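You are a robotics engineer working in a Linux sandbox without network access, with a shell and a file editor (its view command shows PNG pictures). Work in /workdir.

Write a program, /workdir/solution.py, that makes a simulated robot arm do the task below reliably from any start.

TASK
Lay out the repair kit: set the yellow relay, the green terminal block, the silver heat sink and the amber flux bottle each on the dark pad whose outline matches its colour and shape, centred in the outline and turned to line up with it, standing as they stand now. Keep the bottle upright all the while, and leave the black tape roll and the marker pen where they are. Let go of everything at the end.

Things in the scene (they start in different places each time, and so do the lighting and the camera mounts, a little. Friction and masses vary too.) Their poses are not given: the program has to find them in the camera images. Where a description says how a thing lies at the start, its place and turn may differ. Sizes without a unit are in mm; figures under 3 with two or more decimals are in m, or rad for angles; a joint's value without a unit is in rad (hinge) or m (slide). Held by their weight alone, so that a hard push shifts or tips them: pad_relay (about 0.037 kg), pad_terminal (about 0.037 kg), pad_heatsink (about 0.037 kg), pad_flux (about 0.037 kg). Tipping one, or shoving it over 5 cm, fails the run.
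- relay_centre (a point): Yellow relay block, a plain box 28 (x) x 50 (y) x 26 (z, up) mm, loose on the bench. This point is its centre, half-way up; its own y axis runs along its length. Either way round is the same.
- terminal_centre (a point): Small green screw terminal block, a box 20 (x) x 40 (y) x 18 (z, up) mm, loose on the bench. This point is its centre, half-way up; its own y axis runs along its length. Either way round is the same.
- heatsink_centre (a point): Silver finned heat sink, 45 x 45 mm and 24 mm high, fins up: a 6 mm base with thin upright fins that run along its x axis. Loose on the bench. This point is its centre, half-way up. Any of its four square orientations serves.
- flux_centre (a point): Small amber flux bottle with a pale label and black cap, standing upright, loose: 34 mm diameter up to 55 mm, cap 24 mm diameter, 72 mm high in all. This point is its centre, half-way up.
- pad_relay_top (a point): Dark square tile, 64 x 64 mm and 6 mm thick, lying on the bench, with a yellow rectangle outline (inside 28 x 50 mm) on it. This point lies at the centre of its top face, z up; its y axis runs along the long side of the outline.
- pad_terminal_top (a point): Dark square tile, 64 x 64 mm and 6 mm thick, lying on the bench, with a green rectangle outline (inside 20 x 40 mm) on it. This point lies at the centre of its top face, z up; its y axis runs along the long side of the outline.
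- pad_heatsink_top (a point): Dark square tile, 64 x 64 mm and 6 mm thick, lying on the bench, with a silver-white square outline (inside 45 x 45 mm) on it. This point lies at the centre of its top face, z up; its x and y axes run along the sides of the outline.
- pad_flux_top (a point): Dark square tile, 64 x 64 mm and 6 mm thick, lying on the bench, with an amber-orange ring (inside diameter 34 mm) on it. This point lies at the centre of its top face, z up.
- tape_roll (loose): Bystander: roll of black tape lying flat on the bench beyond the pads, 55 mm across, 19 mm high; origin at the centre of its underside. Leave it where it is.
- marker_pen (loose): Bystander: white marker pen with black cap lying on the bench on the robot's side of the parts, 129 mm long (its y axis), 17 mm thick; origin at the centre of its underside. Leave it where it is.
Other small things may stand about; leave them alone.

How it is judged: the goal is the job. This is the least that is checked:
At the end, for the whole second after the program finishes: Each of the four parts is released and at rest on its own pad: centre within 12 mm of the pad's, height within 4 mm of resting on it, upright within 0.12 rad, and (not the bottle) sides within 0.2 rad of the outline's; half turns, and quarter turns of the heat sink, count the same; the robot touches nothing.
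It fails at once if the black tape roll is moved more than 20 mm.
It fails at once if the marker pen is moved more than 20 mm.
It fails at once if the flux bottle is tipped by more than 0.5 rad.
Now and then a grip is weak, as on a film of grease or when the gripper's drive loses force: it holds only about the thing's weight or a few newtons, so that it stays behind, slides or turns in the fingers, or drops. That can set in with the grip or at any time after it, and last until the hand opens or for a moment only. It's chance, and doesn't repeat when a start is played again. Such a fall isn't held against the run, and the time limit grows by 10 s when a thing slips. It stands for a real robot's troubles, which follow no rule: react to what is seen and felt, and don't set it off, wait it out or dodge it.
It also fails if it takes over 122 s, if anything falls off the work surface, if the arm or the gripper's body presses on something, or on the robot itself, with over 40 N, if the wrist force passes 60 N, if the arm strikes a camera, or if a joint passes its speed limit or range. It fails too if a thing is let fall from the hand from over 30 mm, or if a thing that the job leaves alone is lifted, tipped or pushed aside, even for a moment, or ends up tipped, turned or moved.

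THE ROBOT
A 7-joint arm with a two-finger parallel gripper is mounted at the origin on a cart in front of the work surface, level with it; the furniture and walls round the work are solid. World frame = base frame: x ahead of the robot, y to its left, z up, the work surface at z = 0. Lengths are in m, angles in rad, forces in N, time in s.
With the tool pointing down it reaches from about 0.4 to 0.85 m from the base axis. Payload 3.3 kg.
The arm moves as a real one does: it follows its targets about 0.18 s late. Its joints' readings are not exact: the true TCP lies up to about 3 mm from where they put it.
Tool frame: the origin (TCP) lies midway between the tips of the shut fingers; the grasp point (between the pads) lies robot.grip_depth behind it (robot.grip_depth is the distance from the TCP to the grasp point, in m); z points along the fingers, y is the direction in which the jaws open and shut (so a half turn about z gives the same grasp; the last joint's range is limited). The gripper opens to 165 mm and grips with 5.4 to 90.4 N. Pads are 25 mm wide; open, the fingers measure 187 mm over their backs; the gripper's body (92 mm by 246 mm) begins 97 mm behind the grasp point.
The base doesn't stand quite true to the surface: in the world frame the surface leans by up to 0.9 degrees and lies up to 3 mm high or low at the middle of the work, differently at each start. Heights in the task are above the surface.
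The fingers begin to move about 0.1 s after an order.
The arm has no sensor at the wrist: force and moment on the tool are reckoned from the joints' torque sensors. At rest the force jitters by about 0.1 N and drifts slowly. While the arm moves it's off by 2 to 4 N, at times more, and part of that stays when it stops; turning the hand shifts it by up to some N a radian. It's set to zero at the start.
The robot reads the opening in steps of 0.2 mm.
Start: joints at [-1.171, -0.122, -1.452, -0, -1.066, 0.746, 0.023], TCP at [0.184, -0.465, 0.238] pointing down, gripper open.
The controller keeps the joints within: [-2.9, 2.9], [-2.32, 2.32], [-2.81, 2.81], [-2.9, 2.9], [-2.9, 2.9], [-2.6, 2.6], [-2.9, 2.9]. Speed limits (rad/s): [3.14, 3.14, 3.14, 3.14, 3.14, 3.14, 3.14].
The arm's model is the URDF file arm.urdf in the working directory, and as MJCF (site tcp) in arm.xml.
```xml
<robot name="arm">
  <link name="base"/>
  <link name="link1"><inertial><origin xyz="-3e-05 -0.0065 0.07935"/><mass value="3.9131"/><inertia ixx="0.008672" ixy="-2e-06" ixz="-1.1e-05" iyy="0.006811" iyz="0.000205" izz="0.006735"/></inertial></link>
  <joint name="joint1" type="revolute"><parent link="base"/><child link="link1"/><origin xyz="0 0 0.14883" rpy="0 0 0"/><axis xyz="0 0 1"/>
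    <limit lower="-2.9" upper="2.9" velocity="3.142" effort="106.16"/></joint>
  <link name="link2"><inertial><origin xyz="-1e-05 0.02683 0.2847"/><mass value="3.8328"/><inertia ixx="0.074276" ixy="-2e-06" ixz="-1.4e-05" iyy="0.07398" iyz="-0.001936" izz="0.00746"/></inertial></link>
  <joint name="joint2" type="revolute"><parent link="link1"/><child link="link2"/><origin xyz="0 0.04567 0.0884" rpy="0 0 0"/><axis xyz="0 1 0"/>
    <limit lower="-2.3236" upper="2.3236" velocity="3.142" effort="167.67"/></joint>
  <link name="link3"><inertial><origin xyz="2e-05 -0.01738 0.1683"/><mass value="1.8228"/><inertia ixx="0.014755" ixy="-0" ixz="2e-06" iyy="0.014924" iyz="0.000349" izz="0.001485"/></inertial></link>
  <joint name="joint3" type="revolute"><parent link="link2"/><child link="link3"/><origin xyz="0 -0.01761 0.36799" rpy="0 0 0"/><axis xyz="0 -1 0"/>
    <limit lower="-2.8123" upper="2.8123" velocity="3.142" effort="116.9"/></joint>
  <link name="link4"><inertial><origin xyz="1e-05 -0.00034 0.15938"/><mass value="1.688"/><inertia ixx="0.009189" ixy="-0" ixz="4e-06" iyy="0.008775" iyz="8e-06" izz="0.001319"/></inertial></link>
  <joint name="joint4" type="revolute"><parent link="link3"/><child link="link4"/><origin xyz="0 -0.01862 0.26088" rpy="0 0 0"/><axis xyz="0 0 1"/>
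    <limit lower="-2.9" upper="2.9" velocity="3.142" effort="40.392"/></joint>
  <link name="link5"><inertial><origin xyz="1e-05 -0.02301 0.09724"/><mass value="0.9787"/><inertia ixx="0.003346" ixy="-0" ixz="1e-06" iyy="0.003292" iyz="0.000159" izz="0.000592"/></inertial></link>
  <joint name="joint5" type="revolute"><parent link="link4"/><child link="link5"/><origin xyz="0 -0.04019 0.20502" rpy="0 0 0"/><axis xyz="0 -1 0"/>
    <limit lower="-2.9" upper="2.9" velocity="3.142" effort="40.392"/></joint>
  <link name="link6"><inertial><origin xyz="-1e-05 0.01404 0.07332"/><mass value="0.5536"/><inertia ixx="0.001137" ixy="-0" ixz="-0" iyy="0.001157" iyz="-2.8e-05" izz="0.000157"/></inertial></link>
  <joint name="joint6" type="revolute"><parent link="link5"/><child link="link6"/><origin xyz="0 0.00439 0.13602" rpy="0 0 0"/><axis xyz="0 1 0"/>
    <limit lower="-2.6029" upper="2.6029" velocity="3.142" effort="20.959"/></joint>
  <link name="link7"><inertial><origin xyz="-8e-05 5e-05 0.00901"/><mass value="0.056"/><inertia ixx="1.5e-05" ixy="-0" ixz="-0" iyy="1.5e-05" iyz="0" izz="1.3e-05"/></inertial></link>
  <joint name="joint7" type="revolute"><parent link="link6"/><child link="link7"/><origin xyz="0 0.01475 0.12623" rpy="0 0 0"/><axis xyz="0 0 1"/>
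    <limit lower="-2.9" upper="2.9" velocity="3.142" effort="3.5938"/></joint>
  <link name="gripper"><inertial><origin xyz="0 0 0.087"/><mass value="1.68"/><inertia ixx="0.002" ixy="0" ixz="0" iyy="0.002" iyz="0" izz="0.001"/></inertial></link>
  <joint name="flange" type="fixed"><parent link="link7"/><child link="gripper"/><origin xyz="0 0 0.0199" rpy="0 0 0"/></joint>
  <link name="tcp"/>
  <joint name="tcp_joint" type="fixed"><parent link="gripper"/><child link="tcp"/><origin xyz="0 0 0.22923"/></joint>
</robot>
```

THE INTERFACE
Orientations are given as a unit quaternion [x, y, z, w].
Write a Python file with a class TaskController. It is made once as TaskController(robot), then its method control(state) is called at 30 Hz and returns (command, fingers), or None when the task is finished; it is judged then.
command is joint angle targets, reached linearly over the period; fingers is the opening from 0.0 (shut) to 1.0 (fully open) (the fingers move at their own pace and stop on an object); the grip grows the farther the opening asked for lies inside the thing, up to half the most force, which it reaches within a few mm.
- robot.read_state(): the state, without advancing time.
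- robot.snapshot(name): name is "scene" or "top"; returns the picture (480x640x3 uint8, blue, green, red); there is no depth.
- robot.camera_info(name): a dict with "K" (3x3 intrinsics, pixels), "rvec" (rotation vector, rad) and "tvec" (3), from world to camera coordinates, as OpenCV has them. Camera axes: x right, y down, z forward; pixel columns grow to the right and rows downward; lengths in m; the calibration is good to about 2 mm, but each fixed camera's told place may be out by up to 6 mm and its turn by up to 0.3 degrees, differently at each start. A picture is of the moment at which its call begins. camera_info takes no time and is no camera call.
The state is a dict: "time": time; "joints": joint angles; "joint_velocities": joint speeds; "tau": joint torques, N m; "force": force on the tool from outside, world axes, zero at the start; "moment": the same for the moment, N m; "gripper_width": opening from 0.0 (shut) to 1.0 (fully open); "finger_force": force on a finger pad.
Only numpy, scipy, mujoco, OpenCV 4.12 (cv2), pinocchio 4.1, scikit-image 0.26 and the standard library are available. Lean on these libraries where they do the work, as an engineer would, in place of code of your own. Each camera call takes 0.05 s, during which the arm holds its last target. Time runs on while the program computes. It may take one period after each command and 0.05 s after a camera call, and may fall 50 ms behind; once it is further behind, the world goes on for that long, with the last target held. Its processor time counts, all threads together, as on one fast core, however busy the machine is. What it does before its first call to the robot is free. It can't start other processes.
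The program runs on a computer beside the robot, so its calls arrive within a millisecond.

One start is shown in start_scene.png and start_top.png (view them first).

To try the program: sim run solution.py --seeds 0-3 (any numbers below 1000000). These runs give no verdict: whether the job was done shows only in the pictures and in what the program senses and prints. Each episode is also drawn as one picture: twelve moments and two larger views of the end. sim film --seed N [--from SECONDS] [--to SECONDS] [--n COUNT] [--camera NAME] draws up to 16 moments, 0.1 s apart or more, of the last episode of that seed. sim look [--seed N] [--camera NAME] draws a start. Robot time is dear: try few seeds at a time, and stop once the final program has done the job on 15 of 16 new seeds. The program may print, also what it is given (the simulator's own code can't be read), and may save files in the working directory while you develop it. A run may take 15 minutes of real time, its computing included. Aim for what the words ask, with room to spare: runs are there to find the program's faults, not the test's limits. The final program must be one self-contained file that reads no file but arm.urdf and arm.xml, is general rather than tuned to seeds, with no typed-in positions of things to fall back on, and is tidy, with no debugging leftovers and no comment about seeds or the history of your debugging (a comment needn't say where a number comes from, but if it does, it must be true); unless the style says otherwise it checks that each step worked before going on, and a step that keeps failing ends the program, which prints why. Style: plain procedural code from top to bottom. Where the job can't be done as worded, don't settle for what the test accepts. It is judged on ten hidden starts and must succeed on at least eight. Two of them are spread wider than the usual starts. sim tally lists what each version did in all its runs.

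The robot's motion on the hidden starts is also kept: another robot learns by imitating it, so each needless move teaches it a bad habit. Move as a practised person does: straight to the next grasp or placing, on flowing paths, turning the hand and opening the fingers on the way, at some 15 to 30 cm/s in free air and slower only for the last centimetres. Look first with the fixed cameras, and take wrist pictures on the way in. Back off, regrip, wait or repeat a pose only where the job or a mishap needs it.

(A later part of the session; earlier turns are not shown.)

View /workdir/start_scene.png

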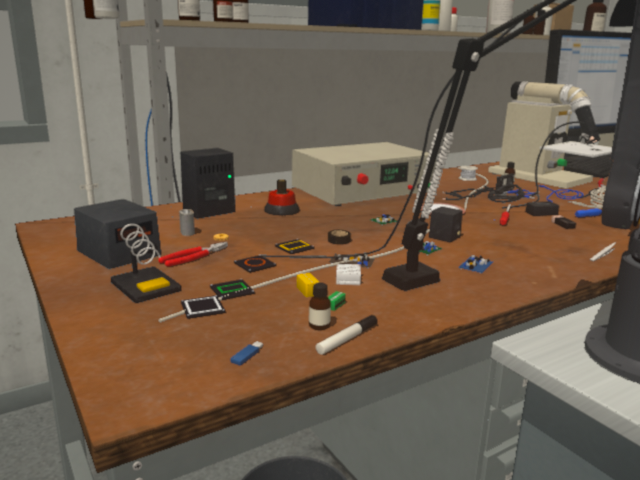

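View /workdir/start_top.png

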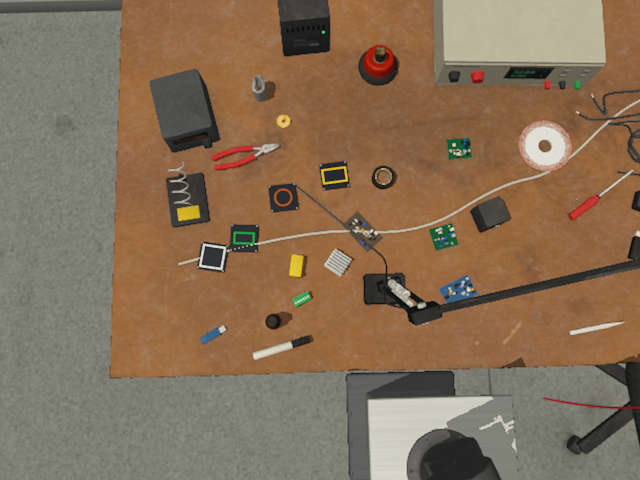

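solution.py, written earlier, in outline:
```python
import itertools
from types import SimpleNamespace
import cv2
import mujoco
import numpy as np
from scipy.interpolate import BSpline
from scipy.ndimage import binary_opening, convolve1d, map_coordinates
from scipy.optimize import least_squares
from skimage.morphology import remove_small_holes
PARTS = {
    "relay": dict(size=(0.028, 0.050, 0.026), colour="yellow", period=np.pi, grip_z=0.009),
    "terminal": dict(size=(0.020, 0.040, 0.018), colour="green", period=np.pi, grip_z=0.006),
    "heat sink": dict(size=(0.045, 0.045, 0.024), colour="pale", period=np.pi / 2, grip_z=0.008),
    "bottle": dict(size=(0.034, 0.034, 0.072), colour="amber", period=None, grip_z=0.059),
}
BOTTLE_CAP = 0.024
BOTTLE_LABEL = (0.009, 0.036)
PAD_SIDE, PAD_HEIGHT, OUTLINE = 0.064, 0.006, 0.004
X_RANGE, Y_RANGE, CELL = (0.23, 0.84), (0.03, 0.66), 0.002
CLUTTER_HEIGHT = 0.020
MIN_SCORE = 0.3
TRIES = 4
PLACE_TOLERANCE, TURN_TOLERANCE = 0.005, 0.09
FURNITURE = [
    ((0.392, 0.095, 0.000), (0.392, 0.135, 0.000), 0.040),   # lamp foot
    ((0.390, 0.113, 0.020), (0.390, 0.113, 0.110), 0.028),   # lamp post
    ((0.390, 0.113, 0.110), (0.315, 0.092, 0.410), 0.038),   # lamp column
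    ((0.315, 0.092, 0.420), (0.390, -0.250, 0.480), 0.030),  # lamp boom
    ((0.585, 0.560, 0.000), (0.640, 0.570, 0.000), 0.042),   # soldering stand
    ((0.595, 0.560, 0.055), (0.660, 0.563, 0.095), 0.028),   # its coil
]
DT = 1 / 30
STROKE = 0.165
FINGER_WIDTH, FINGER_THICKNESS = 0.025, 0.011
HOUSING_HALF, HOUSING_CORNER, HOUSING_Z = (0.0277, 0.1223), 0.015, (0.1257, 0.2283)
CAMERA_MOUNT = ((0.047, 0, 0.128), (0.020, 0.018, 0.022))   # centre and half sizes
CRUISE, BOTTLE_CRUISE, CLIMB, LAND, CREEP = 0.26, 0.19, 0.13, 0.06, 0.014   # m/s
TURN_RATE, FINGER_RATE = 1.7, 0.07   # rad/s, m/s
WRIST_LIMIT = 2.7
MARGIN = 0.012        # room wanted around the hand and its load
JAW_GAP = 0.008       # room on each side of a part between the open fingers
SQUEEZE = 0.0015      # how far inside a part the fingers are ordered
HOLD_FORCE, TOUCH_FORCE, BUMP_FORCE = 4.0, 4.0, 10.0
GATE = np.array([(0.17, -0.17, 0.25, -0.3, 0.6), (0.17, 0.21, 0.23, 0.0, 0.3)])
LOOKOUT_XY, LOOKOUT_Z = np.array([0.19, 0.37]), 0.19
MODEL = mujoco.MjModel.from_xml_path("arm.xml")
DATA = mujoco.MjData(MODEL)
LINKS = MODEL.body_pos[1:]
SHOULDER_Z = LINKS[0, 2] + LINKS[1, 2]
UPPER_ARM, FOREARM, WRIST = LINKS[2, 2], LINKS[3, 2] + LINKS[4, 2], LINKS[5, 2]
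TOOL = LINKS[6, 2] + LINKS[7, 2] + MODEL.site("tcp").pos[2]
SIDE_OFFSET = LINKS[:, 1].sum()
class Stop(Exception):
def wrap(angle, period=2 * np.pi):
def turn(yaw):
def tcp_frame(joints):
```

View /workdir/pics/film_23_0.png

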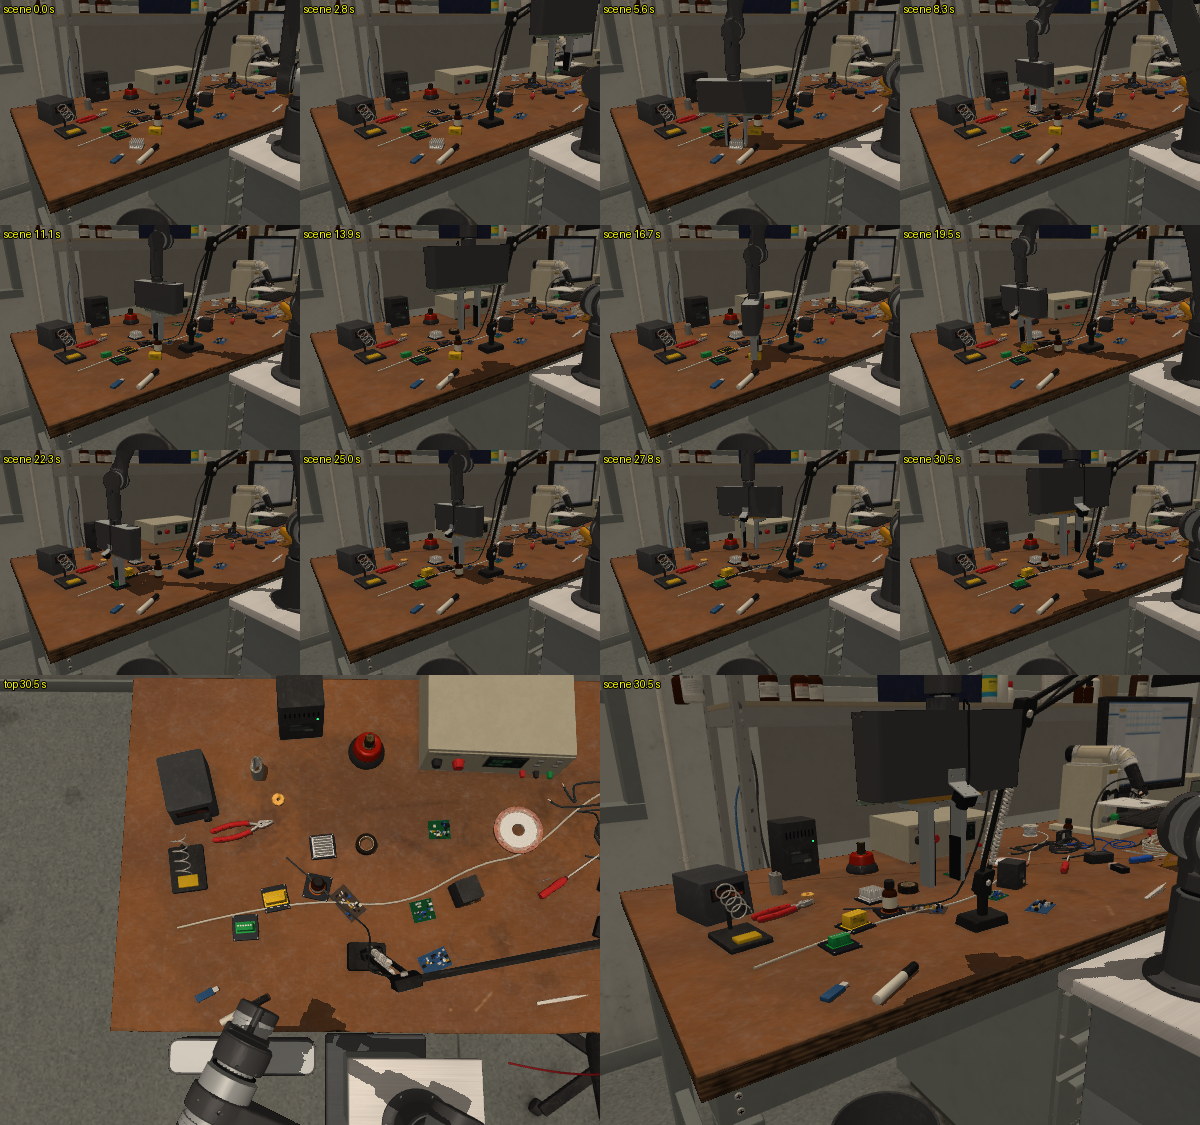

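```bash
cd /workdir; cat > an.py <<'E'
import pickle,sys,numpy as np
from solution import *
np.set_printoptions(precision=1,suppress=True,linewidth=200)
for s in sys.argv[1:]:
    log,pics,w=pickle.load(open(f'data/run{s}.pk','rb'))
    print('seed',s)
    for i in range(1,len(log)):
        st,c,n,h=log[i]
        if n=='carry' and log[i-1][2]!='carry': g=(tcp_frame(st['joints'])[0]-h[:3])*1e3; wd=log[i+5][0]['gripper_width']*165; ff=log[i+5][0]['finger_force']; gy=h[3]
        if n=='let_go' and log[i-1][2]=='carry':
            p=tcp_frame(st['joints'])[0]; part=min(w.parts,key=lambda a:np.hypot(*(a.pad.pose[:2]-p[:2])))
            R=turn(h[3]); hc=log[i-2][3]
            print('  %-9s t%.1f w%.1f ff%.0f yaw %.1f>%.1f'%(part.name,st['time'],wd,ff,gy,h[3]),'grasp err',g,'track',(p-hc[:3])[:2]@R*1e3,'tcp-pad',(p[:2]-part.pad.pose[:2])@R*1e3,'part-pad',(part.pose-part.pad.pose)[:2]@R*1e3,'part-tcp',(part.pose[:2]-p[:2])@R*1e3,'dz %.1f'%((p[2]-bench_z(w.bench,p[:2])-.006-part.grip_z)*1e3),'Fmax %.0f'%max(l[0]['force'][2] for l in log[i-2:i+5]),'qerr',(st['joints']-joints_for(hc))*1e3)
    for k,v in w.sightings.items():
        o=[]
        for seen in v:
            gaps=((project(w.cameras[k],seen[:,:3])-seen[:,5:])*seen[:,3:5]).sum(1)
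            o.append(least_squares(lambda d:np.r_[gaps+seen[:,3:5]@d,d*.1],[0,0],loss='cauchy',f_scale=.5).x)
        print('  ',k,*o)
    a,b,h=map(np.array,zip(*w.stereo)); print('   stereo',*(project(w.cameras['scene'],back_project(w.cameras['top'],a,w.bench,h))-b))
    P=np.array([project(w.cameras['top'],np.array([.5,.35,0]))]); print('   calib steps',*[np.r_[back_project(corrected(w.told['top'],p[3][1]['top']),P,p[3][2],0)[0]-(.5,.35,bench_z(w.bench,np.array([.5,.35])))]*1e3 for p in pics[2::2]])
E
python3 an.py 0 1
cat > plot.py <<'E'
import pickle,sys,numpy as np,cv2
from solution import *
ims=[]
for s in sys.argv[1:]:
    log,pics,w=pickle.load(open(f'data/run{s}.pk','rb'))
    t=np.array([l[0]['time'] for l in log]);P=np.array([tcp_frame(l[0]['joints'])[0] for l in log])
    v=np.linalg.norm(np.gradient(P,t,axis=0),axis=1)
    im=np.full((400,2000,3),255,np.uint8)
    for y in range(0,400,100): cv2.line(im,(0,y),(2000,y),(220,)*3)
    for x in range(0,2000,60): cv2.line(im,(x,0),(x,400),(235,)*3)
    for d,c in((v*1000,(255,0,0)),(P[:,2]*1000,(0,0,255)),(np.array([l[0]['gripper_width'] for l in log])*165,(0,160,0)),(np.array([l[0]['joints'][0]-l[0]['joints'][6] for l in log])*30+300,(0,0,0))):
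        cv2.polylines(im,[np.int32(np.c_[t*60,399-d])],False,c,1,cv2.LINE_AA)
    ims.append(im)
cv2.imwrite('pics/a.png',np.vstack(ims))
E
python3 plot.py 0 1
```

View /workdir/pics/a.png

```text
seed 0
  heat sink t8.6 w42.6 ff42 yaw -0.7>-1.5 grasp err [-0.2  0.3  0. ] track [-2.2 -0. ] tcp-pad [-1.4  0.8] part-pad [-0.2 -2.1] part-tcp [ 1.1 -2.9] dz -0.0 Fmax 9 qerr [ 2.6 -1.3  4.7  0.6 -3.7  1.7 -1. ]
  bottle    t11.8 w23.7 ff7 yaw -1.5>-1.5 grasp err [0.6 0.2 0.1] track [ -4.1 -20.9] tcp-pad [-15.9 -98.6] part-pad [ 1.3 -1.1] part-tcp [17.1 97.5] dz 18.8 Fmax -0 qerr [ 21.5 -34.6 -41.1   0.4 -35.2 -42.   19.9]
  relay     t18.7 w27.7 ff45 yaw 0.9>1.8 grasp err [-0.5  0.3  0.2] track [ 0.8 -0.5] tcp-pad [ 0.3 -1.6] part-pad [-1.5 -0.7] part-tcp [-1.8  0.8] dz 0.3 Fmax 7 qerr [ 0.9 -1.6  5.2 -0.  -4.1  1.4  0.1]
  terminal  t22.3 w19.7 ff45 yaw 1.6>1.7 grasp err [ 0.1 -0.2  0.3] track [-0.2 -0.3] tcp-pad [-0.2 -0.6] part-pad [-0.2 -1.5] part-tcp [-0.  -0.9] dz -0.1 Fmax 9 qerr [-0.3 -1.3  4.2 -0.4 -4.6  0.6 -0.5]
  bottle    t26.4 w22.9 ff45 yaw 1.7>1.7 grasp err [0.2 1.1 0.1] track [1.2 0.2] tcp-pad [0.7 0.2] part-pad [-1.3  1.1] part-tcp [-2.   0.9] dz -0.2 Fmax 8 qerr [ 2.  -0.8  5.3 -0.1 -4.1  1.9 -1.1]
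   top [-0.  -0.8] [-0.4 -0.1] [ 0.3 -0.1] [-0.4  0.1] [-0.1 -0.3] [ 0.4 -0. ]
   scene [0.1 0.1] [-0.1 -0.2] [0.8 0.4] [ 0.  -0.2] [-0.6 -0.2] [0.8 0.3]
   stereo [-0.3  0.1] [-0.3 -0.1] [ 0.  -0.3] [0.5 0.5] [-0.2 -0.4] [0.2 0.1] [0.4 0.3] [ 0.6 -0. ]
   calib steps [ 5.7 -1.4 -2.1] [ 0.1 -0.1  0.6] [ 0.1 -0.6 -0.7] [ 0.  -0.1 -0.2] [ 0.  -0.1 -0.2] [ 0.  -0.1 -0.3] [-0.3 -0.3 -0.2] [-0.3 -0.1  0. ]
seed 1
  relay     t8.0 w49.7 ff45 yaw -1.4>0.2 grasp err [-0.2  0.6  0.2] track [ 0.4 -0.2] tcp-pad [1.2 0.2] part-pad [3.8 0.4] part-tcp [2.6 0.2] dz 2.7 Fmax 10 qerr [-0.4 -1.5  4.6 -0.2 -4.6  1.  -0.5]
  bottle    t13.2 w22.9 ff45 yaw 0.2>0.2 grasp err [0.1 0.1 0.1] track [0.1 1. ] tcp-pad [1.  1.2] part-pad [-1.5  2.1] part-tcp [-2.5  0.9] dz -0.3 Fmax 9 qerr [ 1.4 -0.7  4.7  0.3 -4.2  0.9 -1.2]
  terminal  t17.8 w19.7 ff45 yaw -1.2>-1.6 grasp err [0.4 0.1 0.4] track [-0.9 -0.7] tcp-pad [-1.2 -0.9] part-pad [-0.1 -1.4] part-tcp [ 1.1 -0.6] dz -0.1 Fmax 12 qerr [ 1.7 -1.8  5.2  0.5 -5.2  2.2  0.5]
  heat sink t22.4 w44.3 ff45 yaw -1.5>-1.6 grasp err [ 0.2 -0.   0.2] track [-1.5 -0.8] tcp-pad [-2.1 -0.8] part-pad [-2.  -3.2] part-tcp [ 0.1 -2.4] dz -1.2 Fmax 12 qerr [ 2.2 -1.2  3.5  0.5 -3.4  1.2 -0.4]
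   top [ 0.  -0.1] [0.2 0.6] [-0.2 -0.4] [0.2 0.2] [-0.6  0.1]
   scene [-0.1  0.5] [ 0.1 -0. ] [-0.1 -0.1] [ 0. -0.] [-0.  -0.4]
   stereo [ 0.1 -0. ] [-0.3 -0. ] [ 0.3 -0.1] [ 0.1 -0.3] [-0.3 -0.2] [-0.2  0.5] [ 0.4 -0.2] [0.2 0.8]
   calib steps [-2.8  4.7 -0.1] [-0.1  0.2  3. ] [0.5 0.4 1.2] [-0.2  0.2  0.6] [-0.1  0.2  0.3] [-0. -0.  0.]
```

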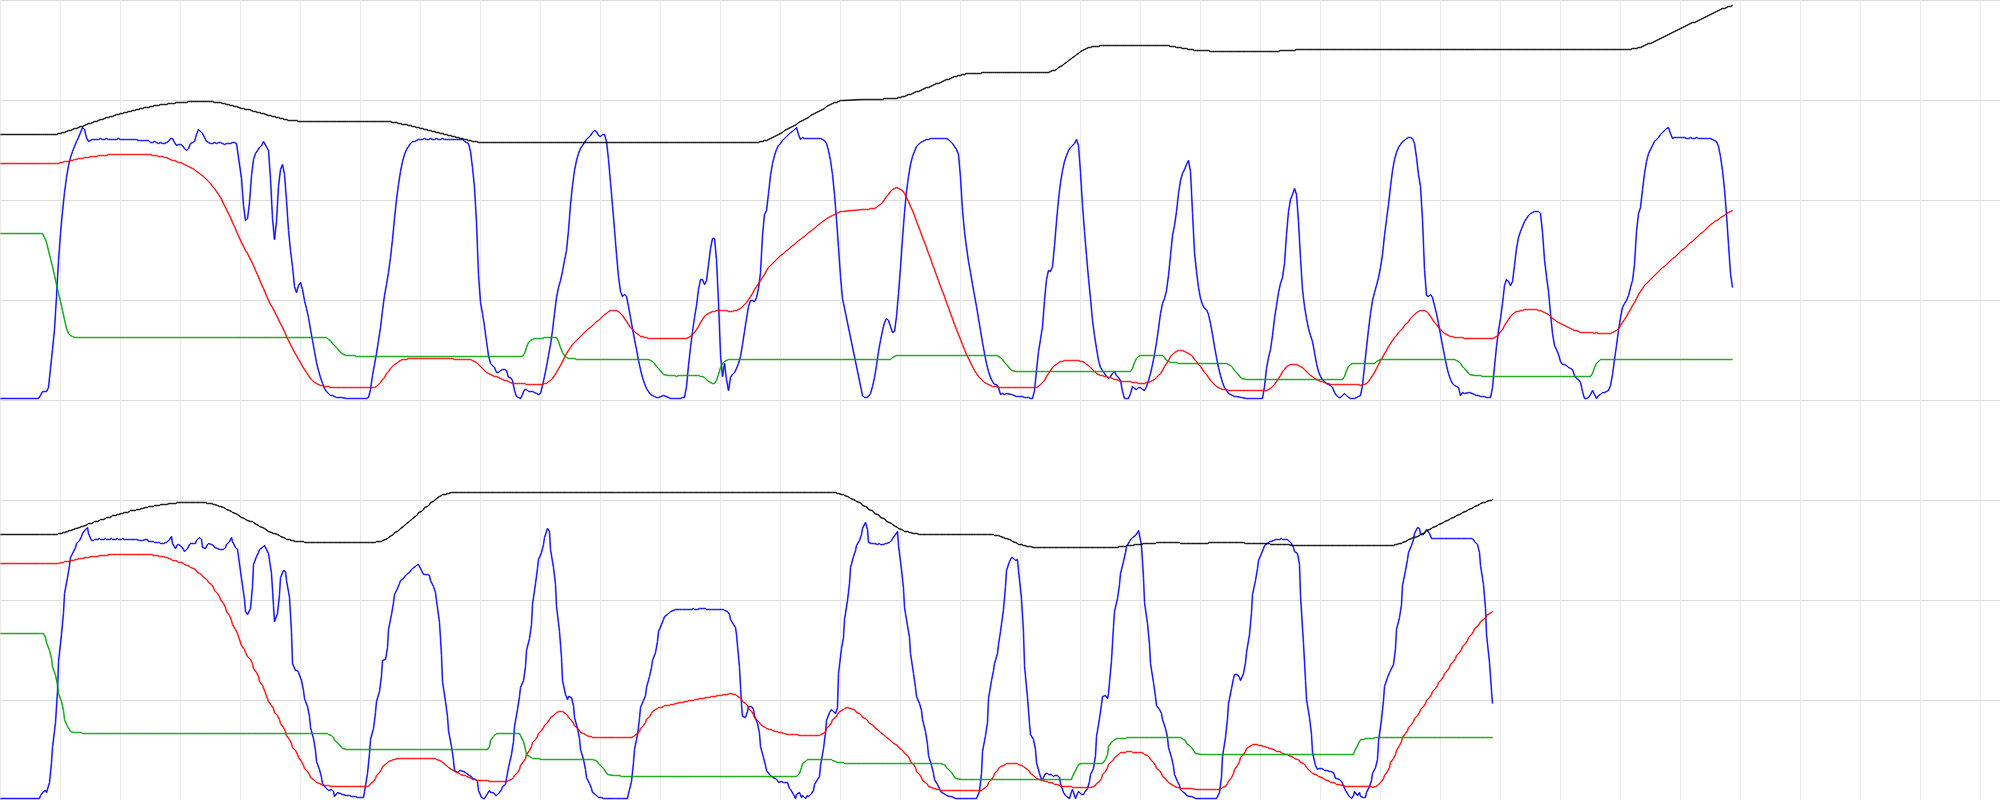

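```bash
cd /workdir; cat > ends.py <<'E'
import pickle,sys,numpy as np,cv2
from solution import *
rows=[]
for s in sys.argv[1:]:
    log,pics,w=pickle.load(open(f'data/run{s}.pk','rb'))
    im=[p[1] for p in pics if p[0]=='top'][-1]; cam=w.cameras['top'];row=[]
    for part in w.parts:
        c=project(cam,np.r_[part.pad.pose[:2],.01]); x,y=(c-21).astype(int)
        v=cv2.resize(im[y:y+42,x:x+42],None,fx=6,fy=6,interpolation=cv2.INTER_CUBIC);v2=v.copy()
        for f,col in((faces(w,cam,part,part.pad.pose)[-1],(255,0,255)),(faces(w,cam,part,part.pose)[-1],(255,255,0)),(faces(w,cam,part.pad,part.pad.pose)[0],(0,0,255))):
            cv2.polylines(v2,[np.int32((cv2.convexHull(f.astype(np.float32))-(x,y)+.5)*6*16-8)],True,col,1,cv2.LINE_AA,4)
        row+=[v,v2]
    rows.append(np.hstack(row))
cv2.imwrite('pics/a.png',np.vstack(rows))
E
python3 ends.py 0 1
```

View /workdir/pics/a.png

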